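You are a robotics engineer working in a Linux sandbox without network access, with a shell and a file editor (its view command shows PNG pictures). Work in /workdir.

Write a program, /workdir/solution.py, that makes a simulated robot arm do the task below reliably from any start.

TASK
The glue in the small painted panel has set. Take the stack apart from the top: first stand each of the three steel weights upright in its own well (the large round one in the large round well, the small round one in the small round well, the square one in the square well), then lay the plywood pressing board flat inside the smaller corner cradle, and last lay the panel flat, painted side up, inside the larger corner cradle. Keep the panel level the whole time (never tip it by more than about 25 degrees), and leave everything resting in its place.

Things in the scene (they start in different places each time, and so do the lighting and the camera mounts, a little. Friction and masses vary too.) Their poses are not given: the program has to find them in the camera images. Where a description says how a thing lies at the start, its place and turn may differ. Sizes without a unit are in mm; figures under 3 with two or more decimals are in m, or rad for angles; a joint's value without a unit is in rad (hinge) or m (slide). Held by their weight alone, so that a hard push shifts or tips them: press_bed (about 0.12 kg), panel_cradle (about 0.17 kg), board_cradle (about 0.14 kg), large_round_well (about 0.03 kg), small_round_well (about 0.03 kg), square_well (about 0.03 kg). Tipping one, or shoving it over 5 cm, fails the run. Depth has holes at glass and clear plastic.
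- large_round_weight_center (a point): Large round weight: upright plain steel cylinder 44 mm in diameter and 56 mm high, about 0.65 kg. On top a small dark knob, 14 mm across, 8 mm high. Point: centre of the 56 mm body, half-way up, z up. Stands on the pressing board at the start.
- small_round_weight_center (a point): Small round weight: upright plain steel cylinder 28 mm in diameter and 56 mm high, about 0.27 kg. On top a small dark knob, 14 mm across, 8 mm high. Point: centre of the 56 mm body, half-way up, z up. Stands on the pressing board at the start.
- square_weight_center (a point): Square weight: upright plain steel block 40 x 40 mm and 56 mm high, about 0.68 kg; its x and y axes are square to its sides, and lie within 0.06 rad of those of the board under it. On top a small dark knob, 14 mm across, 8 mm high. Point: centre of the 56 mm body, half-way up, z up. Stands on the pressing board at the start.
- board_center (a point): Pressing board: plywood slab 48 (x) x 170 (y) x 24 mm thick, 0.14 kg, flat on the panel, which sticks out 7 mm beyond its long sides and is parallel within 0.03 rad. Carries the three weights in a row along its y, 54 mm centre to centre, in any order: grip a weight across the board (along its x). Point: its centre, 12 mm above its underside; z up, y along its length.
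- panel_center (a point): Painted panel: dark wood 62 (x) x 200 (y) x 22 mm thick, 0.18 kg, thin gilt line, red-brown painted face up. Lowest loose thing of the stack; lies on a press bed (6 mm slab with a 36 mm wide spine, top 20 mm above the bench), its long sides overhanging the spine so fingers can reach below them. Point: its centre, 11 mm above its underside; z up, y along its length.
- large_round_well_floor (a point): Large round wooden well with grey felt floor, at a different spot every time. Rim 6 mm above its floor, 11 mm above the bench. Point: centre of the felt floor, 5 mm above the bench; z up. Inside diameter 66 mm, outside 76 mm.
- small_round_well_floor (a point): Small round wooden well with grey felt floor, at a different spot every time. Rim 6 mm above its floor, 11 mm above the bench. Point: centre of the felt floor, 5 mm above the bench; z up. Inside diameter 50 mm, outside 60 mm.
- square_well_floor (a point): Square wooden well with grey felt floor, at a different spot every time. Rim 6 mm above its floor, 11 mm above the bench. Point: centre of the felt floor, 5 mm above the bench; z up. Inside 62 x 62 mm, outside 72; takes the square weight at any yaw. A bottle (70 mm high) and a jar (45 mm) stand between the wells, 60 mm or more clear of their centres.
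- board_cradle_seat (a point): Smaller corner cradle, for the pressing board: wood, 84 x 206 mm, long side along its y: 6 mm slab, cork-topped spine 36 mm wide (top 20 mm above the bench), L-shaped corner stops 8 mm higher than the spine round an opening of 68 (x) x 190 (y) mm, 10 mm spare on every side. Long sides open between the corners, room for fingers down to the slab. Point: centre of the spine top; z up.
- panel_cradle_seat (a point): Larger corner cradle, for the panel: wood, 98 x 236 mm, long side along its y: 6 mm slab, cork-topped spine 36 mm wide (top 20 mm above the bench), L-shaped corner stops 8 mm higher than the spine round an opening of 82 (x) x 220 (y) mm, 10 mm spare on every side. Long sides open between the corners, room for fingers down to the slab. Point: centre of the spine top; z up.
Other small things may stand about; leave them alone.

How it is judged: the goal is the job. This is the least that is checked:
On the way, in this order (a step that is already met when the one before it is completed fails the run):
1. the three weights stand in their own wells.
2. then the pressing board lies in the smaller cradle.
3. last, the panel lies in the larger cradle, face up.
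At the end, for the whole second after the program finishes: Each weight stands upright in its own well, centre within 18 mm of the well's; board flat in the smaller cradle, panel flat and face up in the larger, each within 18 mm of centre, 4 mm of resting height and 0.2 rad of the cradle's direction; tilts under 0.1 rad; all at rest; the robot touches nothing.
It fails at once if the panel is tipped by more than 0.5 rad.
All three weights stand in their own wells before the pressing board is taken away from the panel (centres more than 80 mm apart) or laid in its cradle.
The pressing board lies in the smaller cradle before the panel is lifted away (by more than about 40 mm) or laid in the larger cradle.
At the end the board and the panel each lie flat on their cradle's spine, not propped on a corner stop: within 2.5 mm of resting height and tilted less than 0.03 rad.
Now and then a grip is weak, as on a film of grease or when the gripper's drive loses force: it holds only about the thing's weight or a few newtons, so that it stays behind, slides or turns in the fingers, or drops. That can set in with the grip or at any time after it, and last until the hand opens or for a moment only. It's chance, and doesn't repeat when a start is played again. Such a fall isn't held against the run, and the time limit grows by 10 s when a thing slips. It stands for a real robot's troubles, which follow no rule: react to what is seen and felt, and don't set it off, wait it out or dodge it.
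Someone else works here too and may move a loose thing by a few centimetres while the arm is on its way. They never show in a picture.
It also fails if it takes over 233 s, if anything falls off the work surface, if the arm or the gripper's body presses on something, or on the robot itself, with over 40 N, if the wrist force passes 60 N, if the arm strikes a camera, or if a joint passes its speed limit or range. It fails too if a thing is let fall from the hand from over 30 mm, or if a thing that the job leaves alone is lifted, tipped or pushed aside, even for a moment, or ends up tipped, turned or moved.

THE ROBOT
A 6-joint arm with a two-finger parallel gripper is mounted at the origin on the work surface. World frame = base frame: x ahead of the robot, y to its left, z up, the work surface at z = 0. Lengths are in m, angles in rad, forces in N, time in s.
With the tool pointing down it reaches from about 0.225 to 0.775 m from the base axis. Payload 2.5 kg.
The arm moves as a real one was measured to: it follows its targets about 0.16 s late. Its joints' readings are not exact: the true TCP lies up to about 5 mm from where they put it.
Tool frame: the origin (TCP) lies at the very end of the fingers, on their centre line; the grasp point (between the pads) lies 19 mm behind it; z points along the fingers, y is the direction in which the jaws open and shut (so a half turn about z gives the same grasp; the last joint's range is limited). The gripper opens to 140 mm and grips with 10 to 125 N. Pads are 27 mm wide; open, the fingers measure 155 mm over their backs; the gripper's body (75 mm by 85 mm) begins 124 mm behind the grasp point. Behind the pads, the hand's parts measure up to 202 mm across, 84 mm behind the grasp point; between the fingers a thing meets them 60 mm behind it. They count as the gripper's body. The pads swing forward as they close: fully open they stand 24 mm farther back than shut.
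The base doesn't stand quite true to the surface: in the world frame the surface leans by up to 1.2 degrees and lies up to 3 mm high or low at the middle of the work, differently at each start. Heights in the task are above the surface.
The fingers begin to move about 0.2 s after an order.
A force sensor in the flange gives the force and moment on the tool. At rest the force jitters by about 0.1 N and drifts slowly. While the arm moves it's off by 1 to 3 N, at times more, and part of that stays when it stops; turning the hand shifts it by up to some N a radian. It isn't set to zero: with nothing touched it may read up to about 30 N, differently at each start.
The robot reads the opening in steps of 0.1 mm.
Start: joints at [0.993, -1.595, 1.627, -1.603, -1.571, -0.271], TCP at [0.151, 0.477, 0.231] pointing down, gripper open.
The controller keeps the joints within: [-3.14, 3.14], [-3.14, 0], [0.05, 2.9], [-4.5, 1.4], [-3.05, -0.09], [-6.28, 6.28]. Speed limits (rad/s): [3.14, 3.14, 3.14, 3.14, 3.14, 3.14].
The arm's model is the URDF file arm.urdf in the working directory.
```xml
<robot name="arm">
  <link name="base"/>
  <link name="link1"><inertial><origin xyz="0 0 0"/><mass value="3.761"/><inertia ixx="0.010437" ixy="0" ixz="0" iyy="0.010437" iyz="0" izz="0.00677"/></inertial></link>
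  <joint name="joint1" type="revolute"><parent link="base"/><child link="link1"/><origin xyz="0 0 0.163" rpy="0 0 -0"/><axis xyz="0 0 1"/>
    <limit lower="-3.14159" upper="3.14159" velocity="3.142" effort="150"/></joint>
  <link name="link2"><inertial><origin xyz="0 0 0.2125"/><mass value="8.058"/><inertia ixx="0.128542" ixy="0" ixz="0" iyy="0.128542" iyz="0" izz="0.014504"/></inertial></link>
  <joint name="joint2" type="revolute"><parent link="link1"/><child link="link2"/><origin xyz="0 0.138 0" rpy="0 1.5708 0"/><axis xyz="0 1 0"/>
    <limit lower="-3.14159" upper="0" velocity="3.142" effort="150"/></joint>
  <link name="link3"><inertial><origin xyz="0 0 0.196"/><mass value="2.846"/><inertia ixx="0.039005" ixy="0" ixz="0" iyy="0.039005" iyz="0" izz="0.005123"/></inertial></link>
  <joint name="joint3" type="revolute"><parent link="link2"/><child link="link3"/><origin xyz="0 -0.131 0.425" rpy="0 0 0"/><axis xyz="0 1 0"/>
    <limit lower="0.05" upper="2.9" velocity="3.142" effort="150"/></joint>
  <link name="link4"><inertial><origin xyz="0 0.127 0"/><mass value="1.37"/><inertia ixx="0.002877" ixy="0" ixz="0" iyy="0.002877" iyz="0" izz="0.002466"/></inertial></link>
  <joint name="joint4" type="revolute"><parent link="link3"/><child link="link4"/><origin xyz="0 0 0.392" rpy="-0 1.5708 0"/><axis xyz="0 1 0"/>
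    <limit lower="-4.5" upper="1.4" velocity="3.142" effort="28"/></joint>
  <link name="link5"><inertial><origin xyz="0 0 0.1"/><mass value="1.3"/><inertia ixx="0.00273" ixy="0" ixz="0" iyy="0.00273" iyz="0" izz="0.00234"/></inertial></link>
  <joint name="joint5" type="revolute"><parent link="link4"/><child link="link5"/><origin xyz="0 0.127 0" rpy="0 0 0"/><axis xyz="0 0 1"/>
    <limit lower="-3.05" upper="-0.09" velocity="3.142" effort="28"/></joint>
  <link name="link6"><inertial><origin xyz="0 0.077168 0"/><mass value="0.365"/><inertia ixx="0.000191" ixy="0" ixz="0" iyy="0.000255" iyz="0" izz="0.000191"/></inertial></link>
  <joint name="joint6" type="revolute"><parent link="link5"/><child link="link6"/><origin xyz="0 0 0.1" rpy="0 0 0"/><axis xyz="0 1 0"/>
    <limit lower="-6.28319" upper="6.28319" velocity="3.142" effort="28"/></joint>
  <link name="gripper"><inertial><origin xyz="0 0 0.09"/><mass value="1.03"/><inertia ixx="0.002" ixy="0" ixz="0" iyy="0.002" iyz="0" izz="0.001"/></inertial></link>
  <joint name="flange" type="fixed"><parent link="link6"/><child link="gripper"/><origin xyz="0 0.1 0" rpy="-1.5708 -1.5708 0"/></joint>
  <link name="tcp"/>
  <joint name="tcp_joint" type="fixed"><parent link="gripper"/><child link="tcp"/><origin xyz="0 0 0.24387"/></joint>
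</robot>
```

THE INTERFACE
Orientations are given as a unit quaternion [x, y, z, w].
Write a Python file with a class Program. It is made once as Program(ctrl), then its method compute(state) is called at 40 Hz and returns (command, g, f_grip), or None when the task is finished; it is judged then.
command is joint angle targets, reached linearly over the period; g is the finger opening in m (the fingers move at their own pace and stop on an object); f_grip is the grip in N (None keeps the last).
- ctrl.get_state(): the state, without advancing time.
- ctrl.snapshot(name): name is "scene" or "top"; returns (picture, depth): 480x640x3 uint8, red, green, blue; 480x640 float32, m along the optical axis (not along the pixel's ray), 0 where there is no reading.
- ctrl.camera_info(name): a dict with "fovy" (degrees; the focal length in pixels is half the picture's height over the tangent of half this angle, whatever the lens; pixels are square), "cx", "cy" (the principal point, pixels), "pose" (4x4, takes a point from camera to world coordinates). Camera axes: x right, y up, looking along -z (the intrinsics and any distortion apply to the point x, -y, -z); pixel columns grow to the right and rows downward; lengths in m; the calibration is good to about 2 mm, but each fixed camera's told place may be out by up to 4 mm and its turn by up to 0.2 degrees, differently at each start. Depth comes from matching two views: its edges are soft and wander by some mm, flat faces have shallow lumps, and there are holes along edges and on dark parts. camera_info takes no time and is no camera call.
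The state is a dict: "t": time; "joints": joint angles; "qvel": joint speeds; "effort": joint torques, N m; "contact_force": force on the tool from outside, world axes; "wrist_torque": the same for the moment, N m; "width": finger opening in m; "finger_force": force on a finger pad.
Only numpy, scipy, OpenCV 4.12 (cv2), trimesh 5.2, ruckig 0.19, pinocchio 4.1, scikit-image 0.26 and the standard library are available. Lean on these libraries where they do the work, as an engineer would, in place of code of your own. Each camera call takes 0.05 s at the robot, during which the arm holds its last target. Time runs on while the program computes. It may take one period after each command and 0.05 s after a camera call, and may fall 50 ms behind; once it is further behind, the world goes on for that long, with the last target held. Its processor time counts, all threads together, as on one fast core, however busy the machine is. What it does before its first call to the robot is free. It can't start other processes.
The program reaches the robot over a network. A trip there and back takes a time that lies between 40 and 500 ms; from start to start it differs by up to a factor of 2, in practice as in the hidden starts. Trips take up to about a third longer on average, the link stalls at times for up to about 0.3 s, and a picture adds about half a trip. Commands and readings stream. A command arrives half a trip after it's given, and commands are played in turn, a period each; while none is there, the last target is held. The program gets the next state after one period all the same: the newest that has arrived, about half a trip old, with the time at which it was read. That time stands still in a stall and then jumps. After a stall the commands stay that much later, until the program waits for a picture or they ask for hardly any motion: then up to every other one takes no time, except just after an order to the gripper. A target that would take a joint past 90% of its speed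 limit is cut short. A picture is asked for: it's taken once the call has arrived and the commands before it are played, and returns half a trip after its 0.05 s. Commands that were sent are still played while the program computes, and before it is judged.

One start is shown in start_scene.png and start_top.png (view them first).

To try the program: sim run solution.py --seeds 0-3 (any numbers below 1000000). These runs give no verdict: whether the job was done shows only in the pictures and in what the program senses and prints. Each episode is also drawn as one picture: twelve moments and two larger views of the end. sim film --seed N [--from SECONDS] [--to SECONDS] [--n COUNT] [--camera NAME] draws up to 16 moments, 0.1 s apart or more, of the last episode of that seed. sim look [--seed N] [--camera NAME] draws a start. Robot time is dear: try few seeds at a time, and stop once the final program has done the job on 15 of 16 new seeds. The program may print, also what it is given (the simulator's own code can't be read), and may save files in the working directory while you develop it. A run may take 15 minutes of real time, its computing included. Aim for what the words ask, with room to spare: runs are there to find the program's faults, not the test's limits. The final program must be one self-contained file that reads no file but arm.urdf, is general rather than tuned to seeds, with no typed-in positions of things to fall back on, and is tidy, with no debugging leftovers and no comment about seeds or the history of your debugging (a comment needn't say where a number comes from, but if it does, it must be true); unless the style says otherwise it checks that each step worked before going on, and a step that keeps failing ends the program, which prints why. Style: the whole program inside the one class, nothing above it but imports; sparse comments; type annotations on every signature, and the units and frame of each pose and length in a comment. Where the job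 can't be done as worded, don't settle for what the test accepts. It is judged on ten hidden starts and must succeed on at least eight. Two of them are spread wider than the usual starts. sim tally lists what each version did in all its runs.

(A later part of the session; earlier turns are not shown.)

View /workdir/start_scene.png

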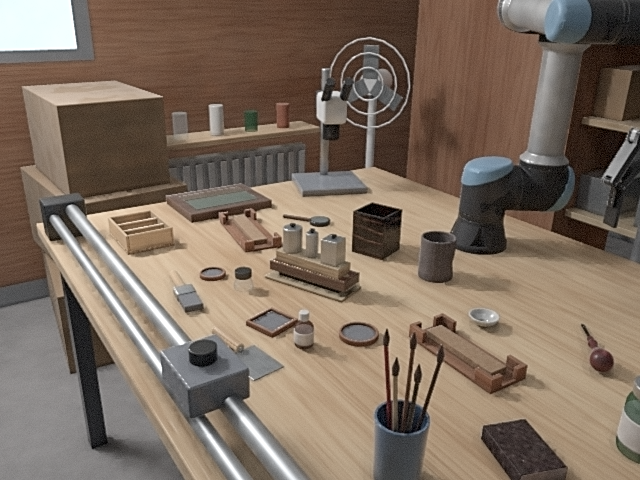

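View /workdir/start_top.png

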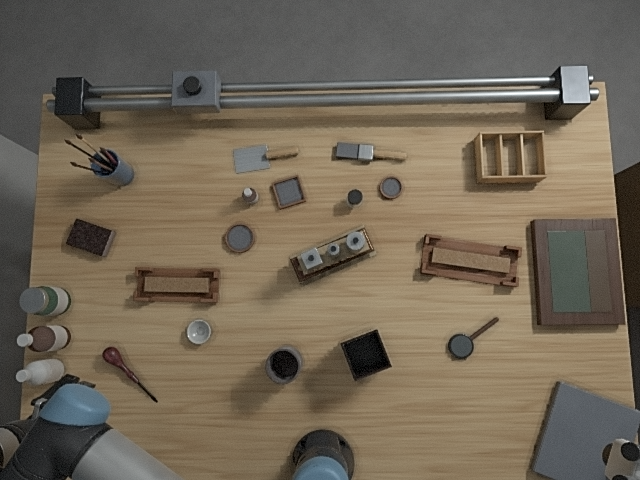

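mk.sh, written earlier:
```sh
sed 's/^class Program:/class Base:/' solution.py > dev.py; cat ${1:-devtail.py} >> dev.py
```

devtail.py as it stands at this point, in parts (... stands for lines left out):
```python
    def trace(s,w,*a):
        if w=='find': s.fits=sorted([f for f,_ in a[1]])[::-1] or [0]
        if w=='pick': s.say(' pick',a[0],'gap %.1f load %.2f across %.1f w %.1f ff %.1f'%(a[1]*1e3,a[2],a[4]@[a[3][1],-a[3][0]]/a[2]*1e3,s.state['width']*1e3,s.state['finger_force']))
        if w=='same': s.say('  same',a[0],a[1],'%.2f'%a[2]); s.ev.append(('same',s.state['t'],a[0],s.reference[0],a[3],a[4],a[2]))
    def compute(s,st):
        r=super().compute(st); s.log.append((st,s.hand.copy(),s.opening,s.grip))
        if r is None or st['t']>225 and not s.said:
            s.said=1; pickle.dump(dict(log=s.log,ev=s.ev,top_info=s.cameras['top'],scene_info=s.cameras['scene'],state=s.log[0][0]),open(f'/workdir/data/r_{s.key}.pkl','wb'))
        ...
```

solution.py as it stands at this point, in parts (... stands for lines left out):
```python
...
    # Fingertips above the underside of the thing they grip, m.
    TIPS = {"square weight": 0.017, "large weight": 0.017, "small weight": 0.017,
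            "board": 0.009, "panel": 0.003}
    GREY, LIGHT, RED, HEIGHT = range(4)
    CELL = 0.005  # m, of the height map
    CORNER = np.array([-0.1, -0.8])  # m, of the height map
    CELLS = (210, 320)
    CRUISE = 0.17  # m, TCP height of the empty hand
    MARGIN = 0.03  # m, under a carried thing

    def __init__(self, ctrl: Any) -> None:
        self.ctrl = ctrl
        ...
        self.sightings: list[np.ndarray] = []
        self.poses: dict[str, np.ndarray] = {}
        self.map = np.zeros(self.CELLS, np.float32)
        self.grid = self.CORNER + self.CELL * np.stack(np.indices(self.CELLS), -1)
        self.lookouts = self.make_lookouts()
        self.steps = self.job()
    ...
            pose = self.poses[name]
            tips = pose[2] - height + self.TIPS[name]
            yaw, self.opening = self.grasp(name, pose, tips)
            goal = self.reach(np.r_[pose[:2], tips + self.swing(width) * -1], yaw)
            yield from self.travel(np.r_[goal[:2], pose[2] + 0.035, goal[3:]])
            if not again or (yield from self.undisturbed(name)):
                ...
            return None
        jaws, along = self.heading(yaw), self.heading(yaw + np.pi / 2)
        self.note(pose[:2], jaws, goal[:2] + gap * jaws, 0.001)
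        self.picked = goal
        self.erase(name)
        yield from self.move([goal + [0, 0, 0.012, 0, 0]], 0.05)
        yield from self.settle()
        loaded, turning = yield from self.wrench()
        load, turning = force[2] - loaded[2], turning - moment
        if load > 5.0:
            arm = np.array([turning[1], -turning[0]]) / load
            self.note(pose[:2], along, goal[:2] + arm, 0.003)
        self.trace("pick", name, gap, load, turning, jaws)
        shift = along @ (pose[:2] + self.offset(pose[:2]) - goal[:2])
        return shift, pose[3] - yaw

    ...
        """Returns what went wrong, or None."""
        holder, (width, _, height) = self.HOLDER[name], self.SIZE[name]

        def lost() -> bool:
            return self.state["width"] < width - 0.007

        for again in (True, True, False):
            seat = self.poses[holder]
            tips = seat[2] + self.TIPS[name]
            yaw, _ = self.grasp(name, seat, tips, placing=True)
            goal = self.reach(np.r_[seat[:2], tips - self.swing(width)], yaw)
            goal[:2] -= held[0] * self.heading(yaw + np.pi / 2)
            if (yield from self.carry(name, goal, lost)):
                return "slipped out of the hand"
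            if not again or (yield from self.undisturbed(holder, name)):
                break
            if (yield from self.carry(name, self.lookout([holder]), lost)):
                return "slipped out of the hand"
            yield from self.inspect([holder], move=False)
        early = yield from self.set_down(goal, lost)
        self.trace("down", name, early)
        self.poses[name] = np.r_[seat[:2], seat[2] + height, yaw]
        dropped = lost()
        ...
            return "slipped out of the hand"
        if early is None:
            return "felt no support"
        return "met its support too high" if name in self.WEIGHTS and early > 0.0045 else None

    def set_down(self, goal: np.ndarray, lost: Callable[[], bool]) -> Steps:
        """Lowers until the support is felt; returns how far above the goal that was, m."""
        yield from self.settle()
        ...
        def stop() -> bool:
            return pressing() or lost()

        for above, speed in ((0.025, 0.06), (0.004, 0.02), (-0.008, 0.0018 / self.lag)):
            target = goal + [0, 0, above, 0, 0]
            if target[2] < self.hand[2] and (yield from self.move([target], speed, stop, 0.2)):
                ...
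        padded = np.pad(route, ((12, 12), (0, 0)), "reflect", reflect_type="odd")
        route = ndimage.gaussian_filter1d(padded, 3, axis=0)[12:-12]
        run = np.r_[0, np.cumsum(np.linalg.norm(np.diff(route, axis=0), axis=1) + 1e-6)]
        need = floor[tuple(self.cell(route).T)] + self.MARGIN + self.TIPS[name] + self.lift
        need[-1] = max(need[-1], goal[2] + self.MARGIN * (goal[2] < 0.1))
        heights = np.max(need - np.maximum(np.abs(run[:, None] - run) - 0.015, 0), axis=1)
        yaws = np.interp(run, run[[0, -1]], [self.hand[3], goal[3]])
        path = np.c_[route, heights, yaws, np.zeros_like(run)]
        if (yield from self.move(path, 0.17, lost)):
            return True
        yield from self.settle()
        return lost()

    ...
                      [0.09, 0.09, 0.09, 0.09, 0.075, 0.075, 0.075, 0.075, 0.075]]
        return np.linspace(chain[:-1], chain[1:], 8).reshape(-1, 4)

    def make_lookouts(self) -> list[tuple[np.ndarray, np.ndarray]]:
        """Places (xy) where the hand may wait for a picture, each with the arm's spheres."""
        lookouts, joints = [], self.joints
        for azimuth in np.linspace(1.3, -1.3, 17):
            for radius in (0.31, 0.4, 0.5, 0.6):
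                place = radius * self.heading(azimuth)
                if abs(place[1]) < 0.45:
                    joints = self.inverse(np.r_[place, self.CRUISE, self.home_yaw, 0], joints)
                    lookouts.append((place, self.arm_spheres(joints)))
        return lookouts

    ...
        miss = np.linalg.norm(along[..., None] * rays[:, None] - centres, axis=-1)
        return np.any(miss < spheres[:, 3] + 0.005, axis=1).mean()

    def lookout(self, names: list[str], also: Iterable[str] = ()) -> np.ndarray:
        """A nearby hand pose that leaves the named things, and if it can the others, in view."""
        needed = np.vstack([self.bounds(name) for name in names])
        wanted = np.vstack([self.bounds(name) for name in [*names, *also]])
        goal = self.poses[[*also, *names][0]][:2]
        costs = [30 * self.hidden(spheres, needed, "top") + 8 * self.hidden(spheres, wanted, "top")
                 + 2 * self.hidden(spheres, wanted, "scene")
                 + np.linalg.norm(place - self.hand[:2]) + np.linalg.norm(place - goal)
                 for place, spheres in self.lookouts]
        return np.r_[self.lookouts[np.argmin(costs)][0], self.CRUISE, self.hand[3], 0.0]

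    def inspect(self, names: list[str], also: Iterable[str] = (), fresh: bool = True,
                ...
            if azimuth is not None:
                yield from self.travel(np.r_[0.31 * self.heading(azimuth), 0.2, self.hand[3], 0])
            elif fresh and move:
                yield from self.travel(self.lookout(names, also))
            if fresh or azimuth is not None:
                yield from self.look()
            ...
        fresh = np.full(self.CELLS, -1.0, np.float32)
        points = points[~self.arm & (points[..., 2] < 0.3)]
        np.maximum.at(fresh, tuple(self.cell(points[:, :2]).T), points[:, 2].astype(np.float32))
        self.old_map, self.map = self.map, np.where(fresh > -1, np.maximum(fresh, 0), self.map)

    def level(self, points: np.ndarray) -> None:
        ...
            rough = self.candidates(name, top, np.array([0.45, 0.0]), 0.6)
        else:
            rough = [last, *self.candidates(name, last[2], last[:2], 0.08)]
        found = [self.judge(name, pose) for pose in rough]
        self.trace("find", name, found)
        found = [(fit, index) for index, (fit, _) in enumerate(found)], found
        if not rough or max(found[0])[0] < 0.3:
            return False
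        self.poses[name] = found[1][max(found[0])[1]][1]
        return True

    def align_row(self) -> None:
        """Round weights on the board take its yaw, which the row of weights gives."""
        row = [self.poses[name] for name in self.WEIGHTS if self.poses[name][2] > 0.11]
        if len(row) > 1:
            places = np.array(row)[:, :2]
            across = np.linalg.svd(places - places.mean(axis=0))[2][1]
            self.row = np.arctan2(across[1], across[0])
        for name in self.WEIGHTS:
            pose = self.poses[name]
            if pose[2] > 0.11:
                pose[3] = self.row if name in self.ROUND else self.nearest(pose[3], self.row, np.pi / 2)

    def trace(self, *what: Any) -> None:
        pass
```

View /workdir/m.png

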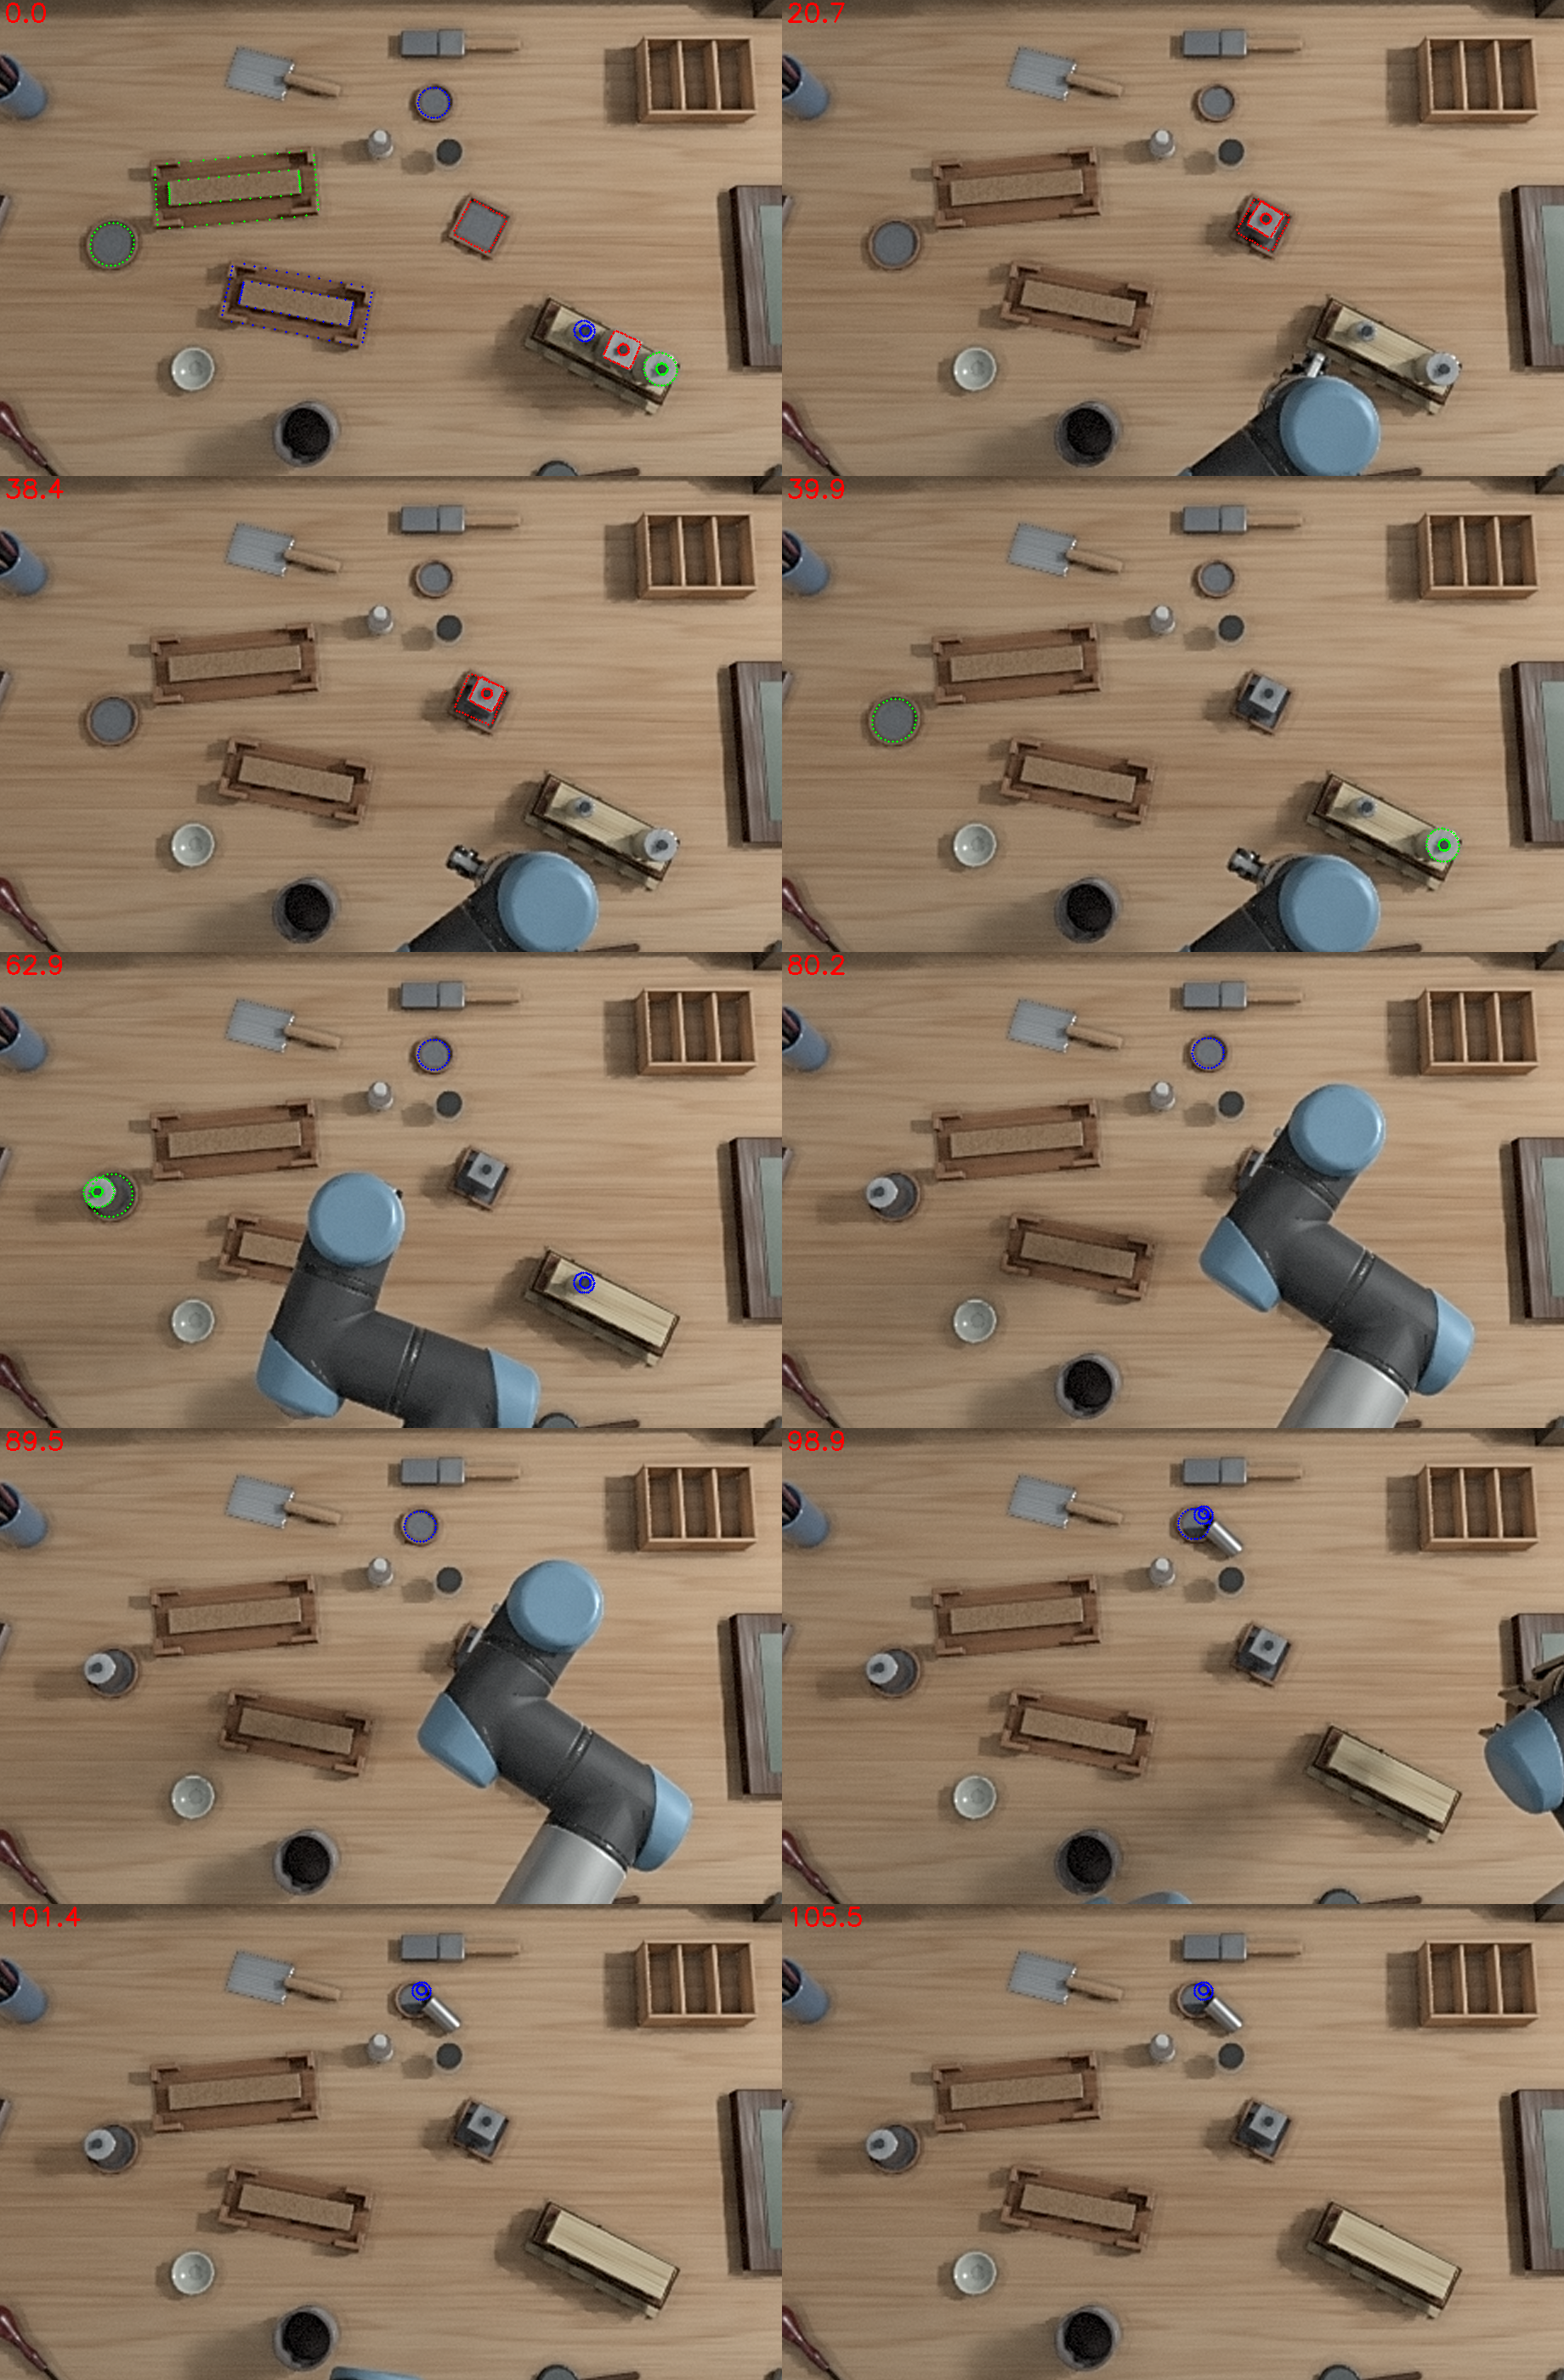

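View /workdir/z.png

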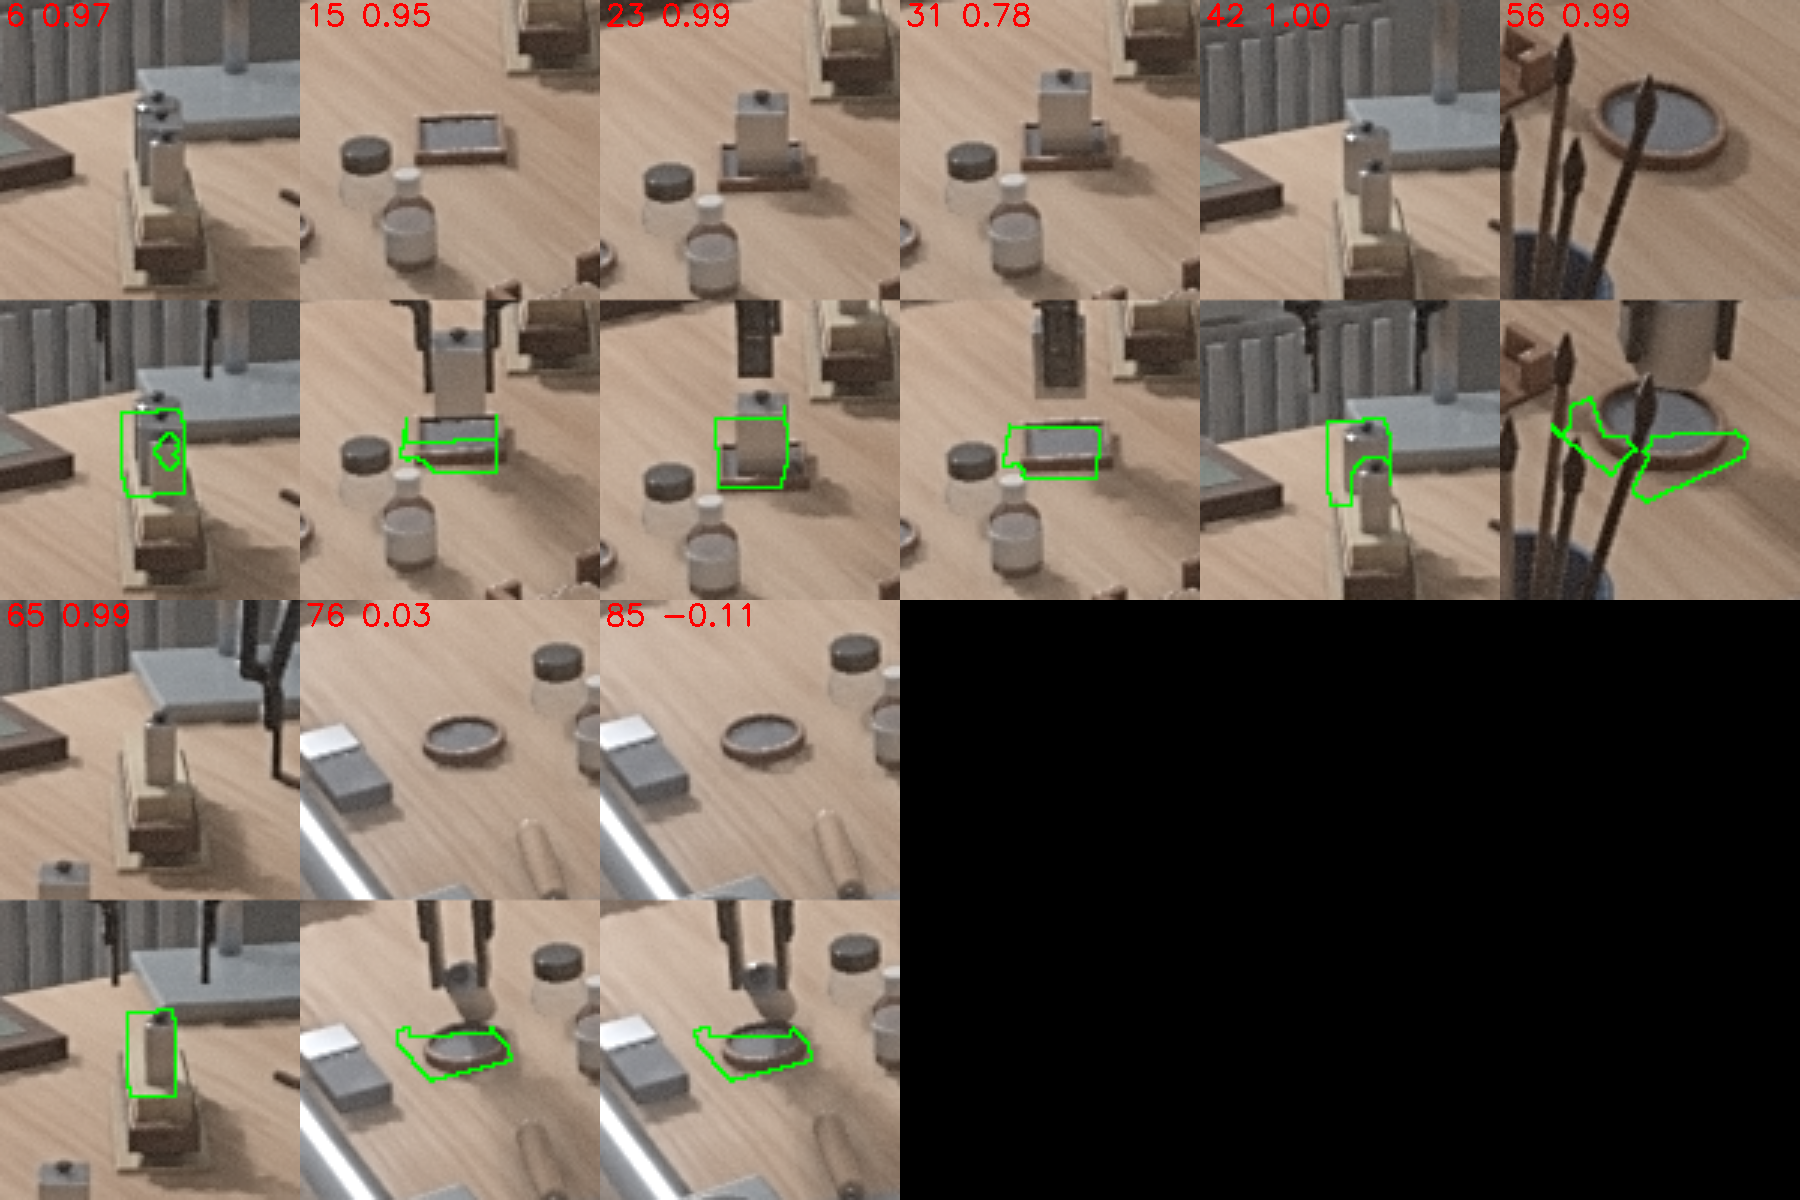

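```bash
cd /workdir; python - <<'E'
s=open('solution.py').read()
def R(a,b):
    global s
    assert s.count(a)==1,(a,s.count(a)); s=s.replace(a,b)
R('''    MARGIN = 0.03  # m, under a carried thing
''','''    CARRY = 0.07  # m, TCP height of the loaded hand over bare bench
''')
R('''        need = floor[tuple(self.cell(route).T)] + self.MARGIN + self.TIPS[name] + self.lift
        need[-1] = max(need[-1], goal[2] + self.MARGIN * (goal[2] < 0.1))
''','''        # High enough that it still clears everything if it slides down to the fingertips.
        need = floor[tuple(self.cell(route).T)] + self.SIZE[name][2] + 0.011 + self.lift
''')
R('''        if (yield from self.move(path, 0.17, lost)):
            return True
''','''        if path[0, 2] > self.hand[2] + 0.005 and (yield from self.move(path[:1], 0.14, lost, 0.3)):
            return True
        if (yield from self.move(path, 0.17, lost)):
            return True
''')
R("goal = self.reach(np.r_[pose[:2], tips + self.swing(width) * -1], yaw)","goal = self.reach(np.r_[pose[:2], tips - self.swing(width)], yaw)")
R("goal[:2] + arm, 0.003)","goal[:2] + arm, 0.004)")
R('''        self.picked = goal
        self.erase(name)
''','''        self.erase(name)
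        self.bare = self.map.copy()
        self.firm = self.state["width"], self.state["finger_force"]
''')
R('''        if load > 5.0:
''','''        self.trace("pick", name, gap, load, turning, jaws)
        if load < 0.45 * self.WEIGHT[name] or self.slid():
            yield from self.set_down(goal, self.lost)
            yield from self.release(name)
            return None
        if load > 5.0:
''')
R('''        self.trace("pick", name, gap, load, turning, jaws)
        shift''','''        shift''')
R('''    GREY, LIGHT''','''    WEIGHT = {"square weight": 6.7, "large weight": 6.4, "small weight": 2.6,
              "board": 1.4, "panel": 1.8}  # N
    GREY, LIGHT''')
R('''        def lost() -> bool:
            return self.state["width"] < width - 0.007

''','''        lost = self.lost
''')
R('''    def set_down(''','''    def lost(self) -> bool:
        return self.state["width"] < self.firm[0] - 0.008

    def slid(self) -> bool:
        return abs(self.state["width"] - self.firm[0]) > 0.001 or self.state["finger_force"] < 0.6 * self.firm[1]

    def set_down(''')
R('''        for above, speed in ((0.025, 0.06), (0.004, 0.02), (-0.008, 0.0018 / self.lag)):''',
'''        brisk = (0.005 if self.slid() else 0.012) / self.lag
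        for above, speed in ((0.045, 0.06), (0.005, brisk), (-0.008, 0.002 / self.lag)):''')
R('''        early = yield from self.set_down(goal, lost)
''','''        slid = self.slid()
        early = yield from self.set_down(goal, lost)
''')
R('''"met its support too high" if name in self.WEIGHTS and early > 0.0045 else None''','''"slid in the fingers" if name in self.WEIGHTS and (slid or early > 0.02) else None''')
# lookouts
R('''                    joints = self.inverse(np.r_[place, self.CRUISE, self.home_yaw, 0], joints)
                    lookouts.append((place, self.arm_spheres(joints)))''','''                    for height in (self.CRUISE, self.CARRY):
                        joints = self.inverse(np.r_[place, height, self.home_yaw, 0], joints)
                        lookouts[height].append((place, self.arm_spheres(joints)))''')
R("lookouts, joints = [], self.joints","lookouts, joints = {self.CRUISE: [], self.CARRY: []}, self.joints")
R("-> list[tuple[np.ndarray, np.ndarray]]:\n        \"\"\"Places","-> dict[float, list[tuple[np.ndarray, np.ndarray]]]:\n        \"\"\"Places")
R("def lookout(self, names: list[str], also: Iterable[str] = ())","def lookout(self, names: list[str], also: Iterable[str], height: float)")
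R('''                 for place, spheres in self.lookouts]
        return np.r_[self.lookouts[np.argmin(costs)][0], self.CRUISE, self.hand[3], 0.0]''','''                 + 30 * max(floor[tuple(self.cell(place))] + 0.06 - height, 0)
                 for place, spheres in self.lookouts[height]]
        return np.r_[self.lookouts[height][np.argmin(costs)][0], height, self.hand[3], 0.0]''')
R("        costs = [30","        floor = ndimage.maximum_filter(self.map, 21)\n        costs = [30")
R("self.lookout([holder])","self.lookout([holder], [], self.CARRY)")
R("self.lookout(names, also)","self.lookout(names, also, self.CRUISE)")
R("self.old_map, self.map = self.map, np.where","self.map = np.where")
R('''        found = [self.judge(name, pose) for pose in rough]
        self.trace("find", name, found)
        found = [(fit, index) for index, (fit, _) in enumerate(found)], found
        if not rough or max(found[0])[0] < 0.3:
            return False
        self.poses[name] = found[1][max(found[0])[1]][1]
        return True
''','''        found = [self.judge(name, pose) for pose in rough]
        if name in self.HOLDER and last is not None and max(fit for fit, _ in found) < 0.45:
            found += [self.judge(name, pose) for pose in self.strays(name)]
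        self.trace("find", name, found)
        fits = [fit for fit, _ in found]
        if max(fits, default=0) < (0.45 if last is None else 0.25):
            return False
        pose = found[np.argmax(fits)][1]
        covered = name not in self.HOLDER and self.face_height(name, pose) > pose[2] + 0.015
        if last is None or not covered or np.linalg.norm(pose[:2] - last[:2]) > 0.005:
            self.poses[name] = pose
        return True

    def strays(self, name: str) -> list[np.ndarray]:
        """Rough poses where the bench has risen since the thing was picked up."""
        risen = ndimage.binary_opening(self.map - ndimage.maximum_filter(self.bare, 3) > 0.012, np.ones((3, 3)))
        labels, count = ndimage.label(risen & (self.map < 0.14) & (np.linalg.norm(self.grid, axis=-1) < 0.8))
        rough = []
        for label in range(1, count + 1):
            blob = labels == label
            top = np.percentile(self.map[blob], 60) - 0.002
            for pose in self.candidates(name, top, self.grid[blob].mean(axis=0), 0.07)[:2]:
                rough.append(np.r_[pose[:2], self.face_height(name, pose), pose[3]])
        return rough
''')
R('''        self.grid = ''','''        self.bare = self.map  # the height map without the thing last picked up
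        self.grid = ''')
R('''            if (yield from self.carry(name, goal, lost)):
                return "slipped out of the hand"''','''            if (yield from self.carry(name, goal, lost)):
                return "slipped out of the hand"''')
open('solution.py','w').write(s)
s=open('devtail.py').read()
s=s.replace("        r=super().compute(st);","""        if hasattr(s,'firm') and s.opening<s.firm[0]-.005 and st['width']<s.firm[0]+.002:
            if s.lw is not None and (abs(st['width']-s.lw[0])>.0005 or abs(st['finger_force']-s.lw[1])>2):
                if s.firm is s.lf: s.say('   ~ w %.1f ff %.1f z %.0f'%(st['width']*1e3,st['finger_force'],s.measured_height()*1e3))
                s.lw=None
            if s.firm is not s.lf and s.firm is not s.dead: s.lf=s.firm; s.lw=s.firm
            if s.lw is None: s.lw=(st['width'],st['finger_force'])
        elif hasattr(s,'firm'): s.dead=s.firm; s.lf=None
        r=super().compute(st);""").replace("s.said=0","s.said=0; s.lw=s.lf=s.dead=None").replace("if w=='same': s.say","if w=='same': a[2]<.85 and s.say")
open('devtail.py','w').write(s)
E
sh mk.sh; time sim run dev.py --seeds 1-4
```

```text
seed 1: ran (149.06 s, 2.02 s of it while the program computed)
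  peaks (forces smoothed over 0.04 s; joint_speed as a share of its limit): {'wrist_N': 24.52, 'joint_speed': 0.4}
  printed:
    key 3340034
       0.1 lag 0.60 lift -0.0012
       7.7   note 1 axis [0.9 0.4] val 3.8 pred 0.0
       8.9  pick square weight gap 3.8 load 8.50 across -1.6 w 39.4 ff 22.2
       8.9   note 4 axis [-0.4  0.9] val -4.3 pred -0.0
      17.1  down early 1.9 w 39.4
      17.7   peak 13.4
      20.8  find square weight True [0.56 0.56] moved [-0.3  1.5  0.  -0. ]
      20.8 PLACED square weight [0.1 1.5] turn -0.015 h -2.8
      20.8   note 1 axis [1.  0.3] val 3.6 pred 3.7
      26.6   note 1 axis [1.  0.3] val 5.1 pred 3.7
      27.9  pick large weight gap 1.4 load 5.91 across -1.7 w 43.0 ff 22.1
      27.9   note 4 axis [-0.3  1. ] val -3.3 pred -2.4
      37.2  down early 2.3 w 43.0
      37.7   peak 14.2
      40.7  find large weight True [0.63 0.63] moved [0.5 2.8 0.  0. ]
      40.7 PLACED large weight [0.5 2.8] turn 0.262 h -0.9
      40.7   note 1 axis [1.  0.3] val 2.2 pred 3.4
      46.6   note 1 axis [1.  0.3] val 5.3 pred 4.5
      47.8  pick small weight gap 0.8 load 3.28 across -3.7 w 27.0 ff 21.6
      58.2  down early 2.0 w 27.0
      58.7   peak 16.5
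      61.9  find small weight True [0.58 0.57] moved [0.8 3.2 0.  0. ]
      61.9 PLACED small weight [0.8 3.2] turn 0.262 h -0.7
      61.9   note 1 axis [1.  0.3] val 0.8 pred 2.4
      61.9  find board True [1. 1.] moved [-1.7 -0.3  0.  -0. ]
      68.9   note 1 axis [1.  0.3] val 6.4 pred 4.7
      70.1  pick board gap 1.7 load 2.34 across -1.0 w 47.2 ff 14.0
      78.7  down early 0.9 w 47.2
      79.2   peak 26.7
      83.1  find board True [1.16 1.16] moved [-2.5  1.3  0.  -0. ]
      83.1  find board cradle True [0.91] moved [ 1.2  6.   0.  -0. ]
      83.1 PLACED board [-3.7 -4.7] turn 0.012 h -1.7
      83.1   note 1 axis [1. 0.] val 4.9 pred 2.4
      83.1  find panel True [0.67 0.67] moved [-0.3  4.5  0.  -0. ]
      89.3   note 1 axis [1.  0.3] val 4.3 pred 5.1
      90.5  pick panel gap -0.9 load 2.64 across -0.5 w 61.3 ff 14.4
     101.2  down early 2.7 w 61.3
     101.7   peak 14.3
     104.5  find panel True [0.56 0.56] moved [ 9.9  5.5  0.  -0. ]
     104.5 PLACED panel [9.7 5.8] turn -0.005 h -1.7
     104.5   note 1 axis [ 1. -0.] val -6.8 pred 2.9
    panel: 10 mm off its place
     109.7   note 1 axis [ 1. -0.] val -6.6 pred 2.9
     110.9  pick panel gap -9.5 load 2.58 across -0.6 w 61.2 ff 15.9
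     112.5   same panel cradle 1569 0.60
     115.5    ~ w 61.2 ff 16.4 z 25
     115.6  down early 6.1 w 61.2
     116.1   peak 19.4
     118.8  find panel True [0.73 0.46] moved [10.2 -6.5  0.  -0. ]
     118.8  find panel cradle True [0.27] moved [  0.8 -10.2   0.    0. ]
     118.8 PLACED panel [9.4 3.7] turn -0.037 h -1.9
     118.8   note 1 axis [ 1. -0.] val -7.4 pred 2.9
    panel: 13 mm off its place
     125.1   note 1 axis [ 1. -0.] val -3.8 pred 3.0
     126.3  pick panel gap -6.7 load 2.27 across 0.5 w 61.3 ff 14.4
     128.0   same panel cradle 1679 0.13
     131.6  find panel cradle True [1.03 1.02] moved [ 9.6  9.3  0.  -0. ]
     143.1  down early 0.1 w 61.3
     143.7   peak 16.4
     147.4  find panel True [0.49 0.33] moved [ 6.  -2.5  0.  -0. ]
     147.4 PLACED panel [ 6.1 -2.3] turn -0.008 h -0.9
     147.4   note 1 axis [ 1. -0.] val -7.8 pred -1.7
    Done: the weights, the board and the panel are in their places.
seed 2: ran (149.71 s, 1.68 s of it while the program computed)
  peaks (forces smoothed over 0.04 s; joint_speed as a share of its limit): {'wrist_N': 19.18, 'joint_speed': 0.33}; upsets: ['large_round_well was moved 19 mm at 5.9 s']
  printed:
    key 3187063
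       0.0 lag 0.72 lift -0.0014
       9.1   note 1 axis [ 1. -0.] val -3.8 pred 0.0
      10.5  pick square weight gap -3.8 load 8.29 across 0.3 w 39.6 ff 22.0
      10.5   note 4 axis [0. 1.] val 0.6 pred -0.0
      19.3  down early 0.6 w 39.6
      20.0   peak 19.0
      23.1 PLACED square weight [-1.1 -0.4] turn 0.024 h 3.7
      23.1   note 1 axis [ 1.  -0.1] val -3.9 pred -3.5
      23.1  find large well True [0.76 0.33] moved [16.5 -9.5  0.   0. ]
      29.4   note 1 axis [ 1.  -0.1] val -3.0 pred -3.7
      29.5    ~ w 43.4 ff 16.7 z 80
      30.1    ~ w 43.4 ff 14.7 z 81
      30.4    ~ w 43.4 ff 12.6 z 88
      30.5    ~ w 43.2 ff 15.0 z 91
      31.1  pick large weight gap 0.6 load 2.33 across -180.4 w 43.2 ff 15.1
      32.2    ~ w 43.2 ff 17.1 z 88
      37.4  down early None w 43.5
      38.0   peak 4.0
    large weight: no firm grip
      47.8   note 1 axis [ 1.  -0.1] val -3.1 pred -3.3
      49.2  pick large weight gap 0.2 load 7.22 across -0.1 w 43.0 ff 22.2
      49.2   note 4 axis [0.1 1. ] val -0.9 pred 0.1
      57.7  down early 0.9 w 43.0
      58.4   peak 19.9
      61.7 PLACED large weight [ 0.5 -0.3] turn 0.000 h 2.3
      61.7   note 1 axis [1. 0.] val -3.9 pred -3.4
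      67.7   note 1 axis [ 1.  -0.1] val -2.5 pred -3.4
      69.2  pick small weight gap 0.9 load 2.93 across 2.0 w 27.0 ff 21.5
      79.7  down early 1.5 w 27.0
      80.5   peak 13.4
      83.8 PLACED small weight [-0.8 -0. ] turn 0.000 h 0.0
      83.8   note 1 axis [1. 0.] val -2.3 pred -3.1
      85.8   same board 1341 0.84
      90.3   note 1 axis [ 1.  -0.1] val -3.2 pred -3.2
      91.7  pick board gap 0.0 load 2.10 across 4.4 w 47.2 ff 14.0
      96.5   same board cradle 1018 0.84
     101.5  down early 0.3 w 47.2
     102.1   peak 21.5
     105.1 PLACED board [-1.  1.] turn 0.004 h -1.3
     105.1   note 1 axis [ 1.  -0.2] val -4.4 pred -3.4
     105.1  find panel True [0.68 0.68] moved [ 1.2  2.8  0.  -0. ]
     113.0   note 1 axis [ 1.  -0.1] val -3.2 pred -3.2
     114.4  pick panel gap 0.0 load 2.31 across 6.8 w 61.3 ff 14.3
     124.4  down early 0.8 w 61.3
     125.0   peak 19.6
     127.9  find panel True [0.67 0.32] moved [-6.  6.  0.  0.]
     127.9 PLACED panel [ 6.9 -4.9] turn 0.003 h 1.2
     127.9   note 1 axis [ 1.  -0.2] val 4.6 pred -2.3
    panel: 7 mm off its place
     135.2   note 1 axis [ 1.  -0.2] val 4.6 pred 2.8
     136.5  pick panel gap 1.8 load 2.41 across 4.9 w 61.3 ff 14.3
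     138.3   same panel cradle 5018 0.57
     143.3  down early 3.6 w 61.3
     144.0   peak 18.9
     147.9  find panel True [0.63 0.31] moved [-0.7  3.5  0.   0. ]
     147.9 PLACED panel [ 1.3 -3.3] turn 0.007 h 4.2
     147.9   note 1 axis [ 1.  -0.2] val 4.7 pred 3.5
    Done: the weights, the board and the panel are in their places.
seed 3: ran (105.4 s, 1.57 s of it while the program computed)
  peaks (forces smoothed over 0.04 s; joint_speed as a share of its limit): {'wrist_N': 16.79, 'joint_speed': 0.33}; upsets: ['large_round_well was moved 25 mm at 3.7 s']
  printed:
    key 3128795
       0.1 lag 0.62 lift 0.0025
       8.3   note 1 axis [ 1.  -0.1] val -0.1 pred 0.0
       9.5  pick square weight gap -0.1 load 7.46 across -0.4 w 39.6 ff 22.0
       9.5   note 4 axis [0.1 1. ] val 0.1 pred -0.0
      19.8  down early 0.6 w 39.6
      20.4   peak 11.7
      23.4 PLACED square weight [ 0.9 -0.9] turn -0.090 h 0.4
      23.4   note 1 axis [ 0.9 -0.5] val -1.0 pred -0.1
      23.4  find large well True [ 0.8  -0.02] moved [-12.  22.   0.   0.]
      29.3   note 1 axis [ 1.  -0.1] val 0.2 pred -0.1
      30.5  pick large weight gap 0.3 load 6.67 across -1.2 w 43.0 ff 22.1
      30.5   note 4 axis [0.1 1. ] val 0.0 pred 0.5
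      38.2  down early 0.9 w 43.0
      38.9   peak 18.0
      41.9 PLACED large weight [0.2 0.5] turn 0.000 h 1.1
      41.9   note 1 axis [1. 0.] val -0.3 pred -0.1
      48.4   note 1 axis [ 1.  -0.1] val -0.0 pred -0.0
      49.6  pick small weight gap 0.0 load 2.68 across -3.5 w 27.0 ff 21.5
      59.5  down early 0.9 w 27.0
      60.0   peak 14.2
      64.4 PLACED small weight [-0.1  0.7] turn 0.000 h -1.3
      64.4   note 1 axis [1. 0.] val -0.3 pred -0.4
      64.4  find board True [1.11 1.11] moved [-0.3 -1.7  0.   3.1]
      69.9   note 1 axis [ 1.  -0.1] val 0.2 pred -0.0
      71.1  pick board gap 0.2 load 1.84 across -2.3 w 47.2 ff 14.0
      78.8  down early -0.2 w 47.2
      79.3   peak 18.4
      82.4  find board cradle True [0.96] moved [-0.5  6.6  0.  -0. ]
      82.4 PLACED board [ 2.  -5.8] turn 0.010 h -1.0
      82.4   note 1 axis [1. 0.] val -1.9 pred -0.4
      82.4  find panel True [0.53 0.53] moved [ 0.8  4.   0.  -0. ]
      88.9   note 1 axis [ 1.  -0.1] val -0.0 pred -0.0
      90.3  pick panel gap 0.0 load 2.26 across -2.1 w 61.3 ff 14.3
      95.8   same panel cradle 1248 0.84
     100.4  down early -0.5 w 61.3
     100.9   peak 17.9
     103.7  find panel True [0.36 0.36] moved [-4.9  5.2  0.3  3.2]
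     103.7 PLACED panel [ 5.5 -4.5] turn 0.012 h -0.3
     103.7   note 1 axis [ 1.  -0.1] val 4.0 pred -1.5
    Done: the weights, the board and the panel are in their places.
seed 4: ran (141.77 s, 2.13 s of it while the program computed)
  peaks (forces smoothed over 0.04 s; joint_speed as a share of its limit): {'wrist_N': 19.11, 'joint_speed': 0.4}
  printed:
    key 3302360
       0.1 lag 0.56 lift -0.0028
       8.2   note 1 axis [ 1.  -0.1] val 2.0 pred 0.0
       9.4  pick square weight gap 2.0 load 6.63 across -0.1 w 39.4 ff 22.1
       9.4   note 4 axis [0.1 1. ] val -2.3 pred 0.0
      19.4  down early 1.7 w 39.4
      19.9   peak 15.4
      22.6  find square weight True [0.7 0.7] moved [1.2 2.5 0.  0. ]
      22.6 PLACED square weight [1.6 2.3] turn 0.000 h -0.8
      22.6   note 1 axis [1.  0.2] val -0.2 pred 1.4
      28.4   note 1 axis [ 1.  -0.1] val 1.6 pred 1.6
      29.7  pick large weight gap 0.0 load 6.50 across 1.9 w 43.0 ff 22.1
      29.7   note 4 axis [0.1 1. ] val -3.9 pred -2.1
      39.5  down early 1.2 w 43.0
      40.0   peak 13.2
      43.1  find large weight True [0.7 0.7] moved [-2.3  0.   0.   0. ]
      43.1 PLACED large weight [-2.3 -0. ] turn -0.262 h 0.6
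      43.1   note 1 axis [ 1.  -0.3] val 4.1 pred 1.9
      48.6   note 1 axis [ 1.  -0.1] val 1.8 pred 2.3
      50.1  pick small weight gap -0.5 load 3.01 across -1.8 w 27.0 ff 21.5
      59.7  down early 0.8 w 27.0
      60.3   peak 16.8
      63.2  find small weight True [0.64 0.6 ] moved [-0.2  2.   0.   0.3]
      63.2 PLACED small weight [-0.2  2. ] turn 0.000 h -5.9
      63.2   note 1 axis [ 1.  -0.3] val 3.0 pred 2.3
      68.8   note 1 axis [ 1.  -0.1] val 2.0 pred 2.0
      68.9    ~ w 47.7 ff 7.7 z 47
      68.9    ~ w 47.7 ff 5.1 z 46
      70.1  pick board gap 0.0 load 0.88 across -53.3 w 47.7 ff 4.9
      75.2  down early -6.2 w 48.0
      75.8   peak 20.7
    board: no firm grip
      83.9   note 1 axis [ 1.  -0.1] val 2.0 pred 2.0
      85.2  pick board gap 0.0 load 2.40 across 2.8 w 47.4 ff 14.0
      92.6  down early 1.1 w 47.4
      93.1   peak 18.3
      95.7  find board True [0.95 0.95] moved [ 0.8  2.   0.  -0. ]
      95.7 PLACED board [0.8 2. ] turn -0.004 h 1.1
      95.7   note 1 axis [ 1. -0.] val -0.2 pred 0.6
      95.7  find panel True [0.57 0.57] moved [0.8 6.  0.  0. ]
     102.2   note 1 axis [ 1.  -0.1] val 2.0 pred 2.0
     103.5  pick panel gap 0.0 load 2.43 across 2.7 w 61.3 ff 14.4
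     111.4  down early 0.5 w 61.3
     112.1   peak 19.0
     114.8  find panel True [0.52 0.34] moved [-8.   5.2  0.   0. ]
     114.8  find panel cradle True [0.39] moved [10.2  1.7  0.   0. ]
     114.8 PLACED panel [18.5 -1.5] turn -0.011 h -1.1
     114.8   note 1 axis [ 1.  -0.1] val 11.0 pred 2.4
    panel: 20 mm off its place
     120.9   note 1 axis [ 1.  -0.1] val 11.0 pred 2.3
     122.2  pick panel gap 8.7 load 1.94 across 5.7 w 61.3 ff 14.4
     123.8   same panel cradle 4366 0.85
     127.6  down early 4.6 w 61.3
     128.2   peak 8.8
     131.8  find panel True [0.46 0.18] moved [-4.3  1.2  0.   0. ]
     131.8  find panel cradle False [0.05] moved [0. 0. 0. 0.]
     136.6  find panel cradle False [0.17] moved [0. 0. 0. 0.]
     140.2  find panel cradle False [0.06] moved [0. 0. 0. 0.]
    Stopped: cannot find the panel cradle
seed 1 drawn, picture: /workdir/pics/film_23_1.png
seed 2 drawn, picture: /workdir/pics/film_23_2.png
seed 3 drawn, picture: /workdir/pics/film_23_3.png
seed 4 drawn, picture: /workdir/pics/film_23_4.png
4 run

real	2m41.918s
user	0m0.028s
sys	0m0.000s
```

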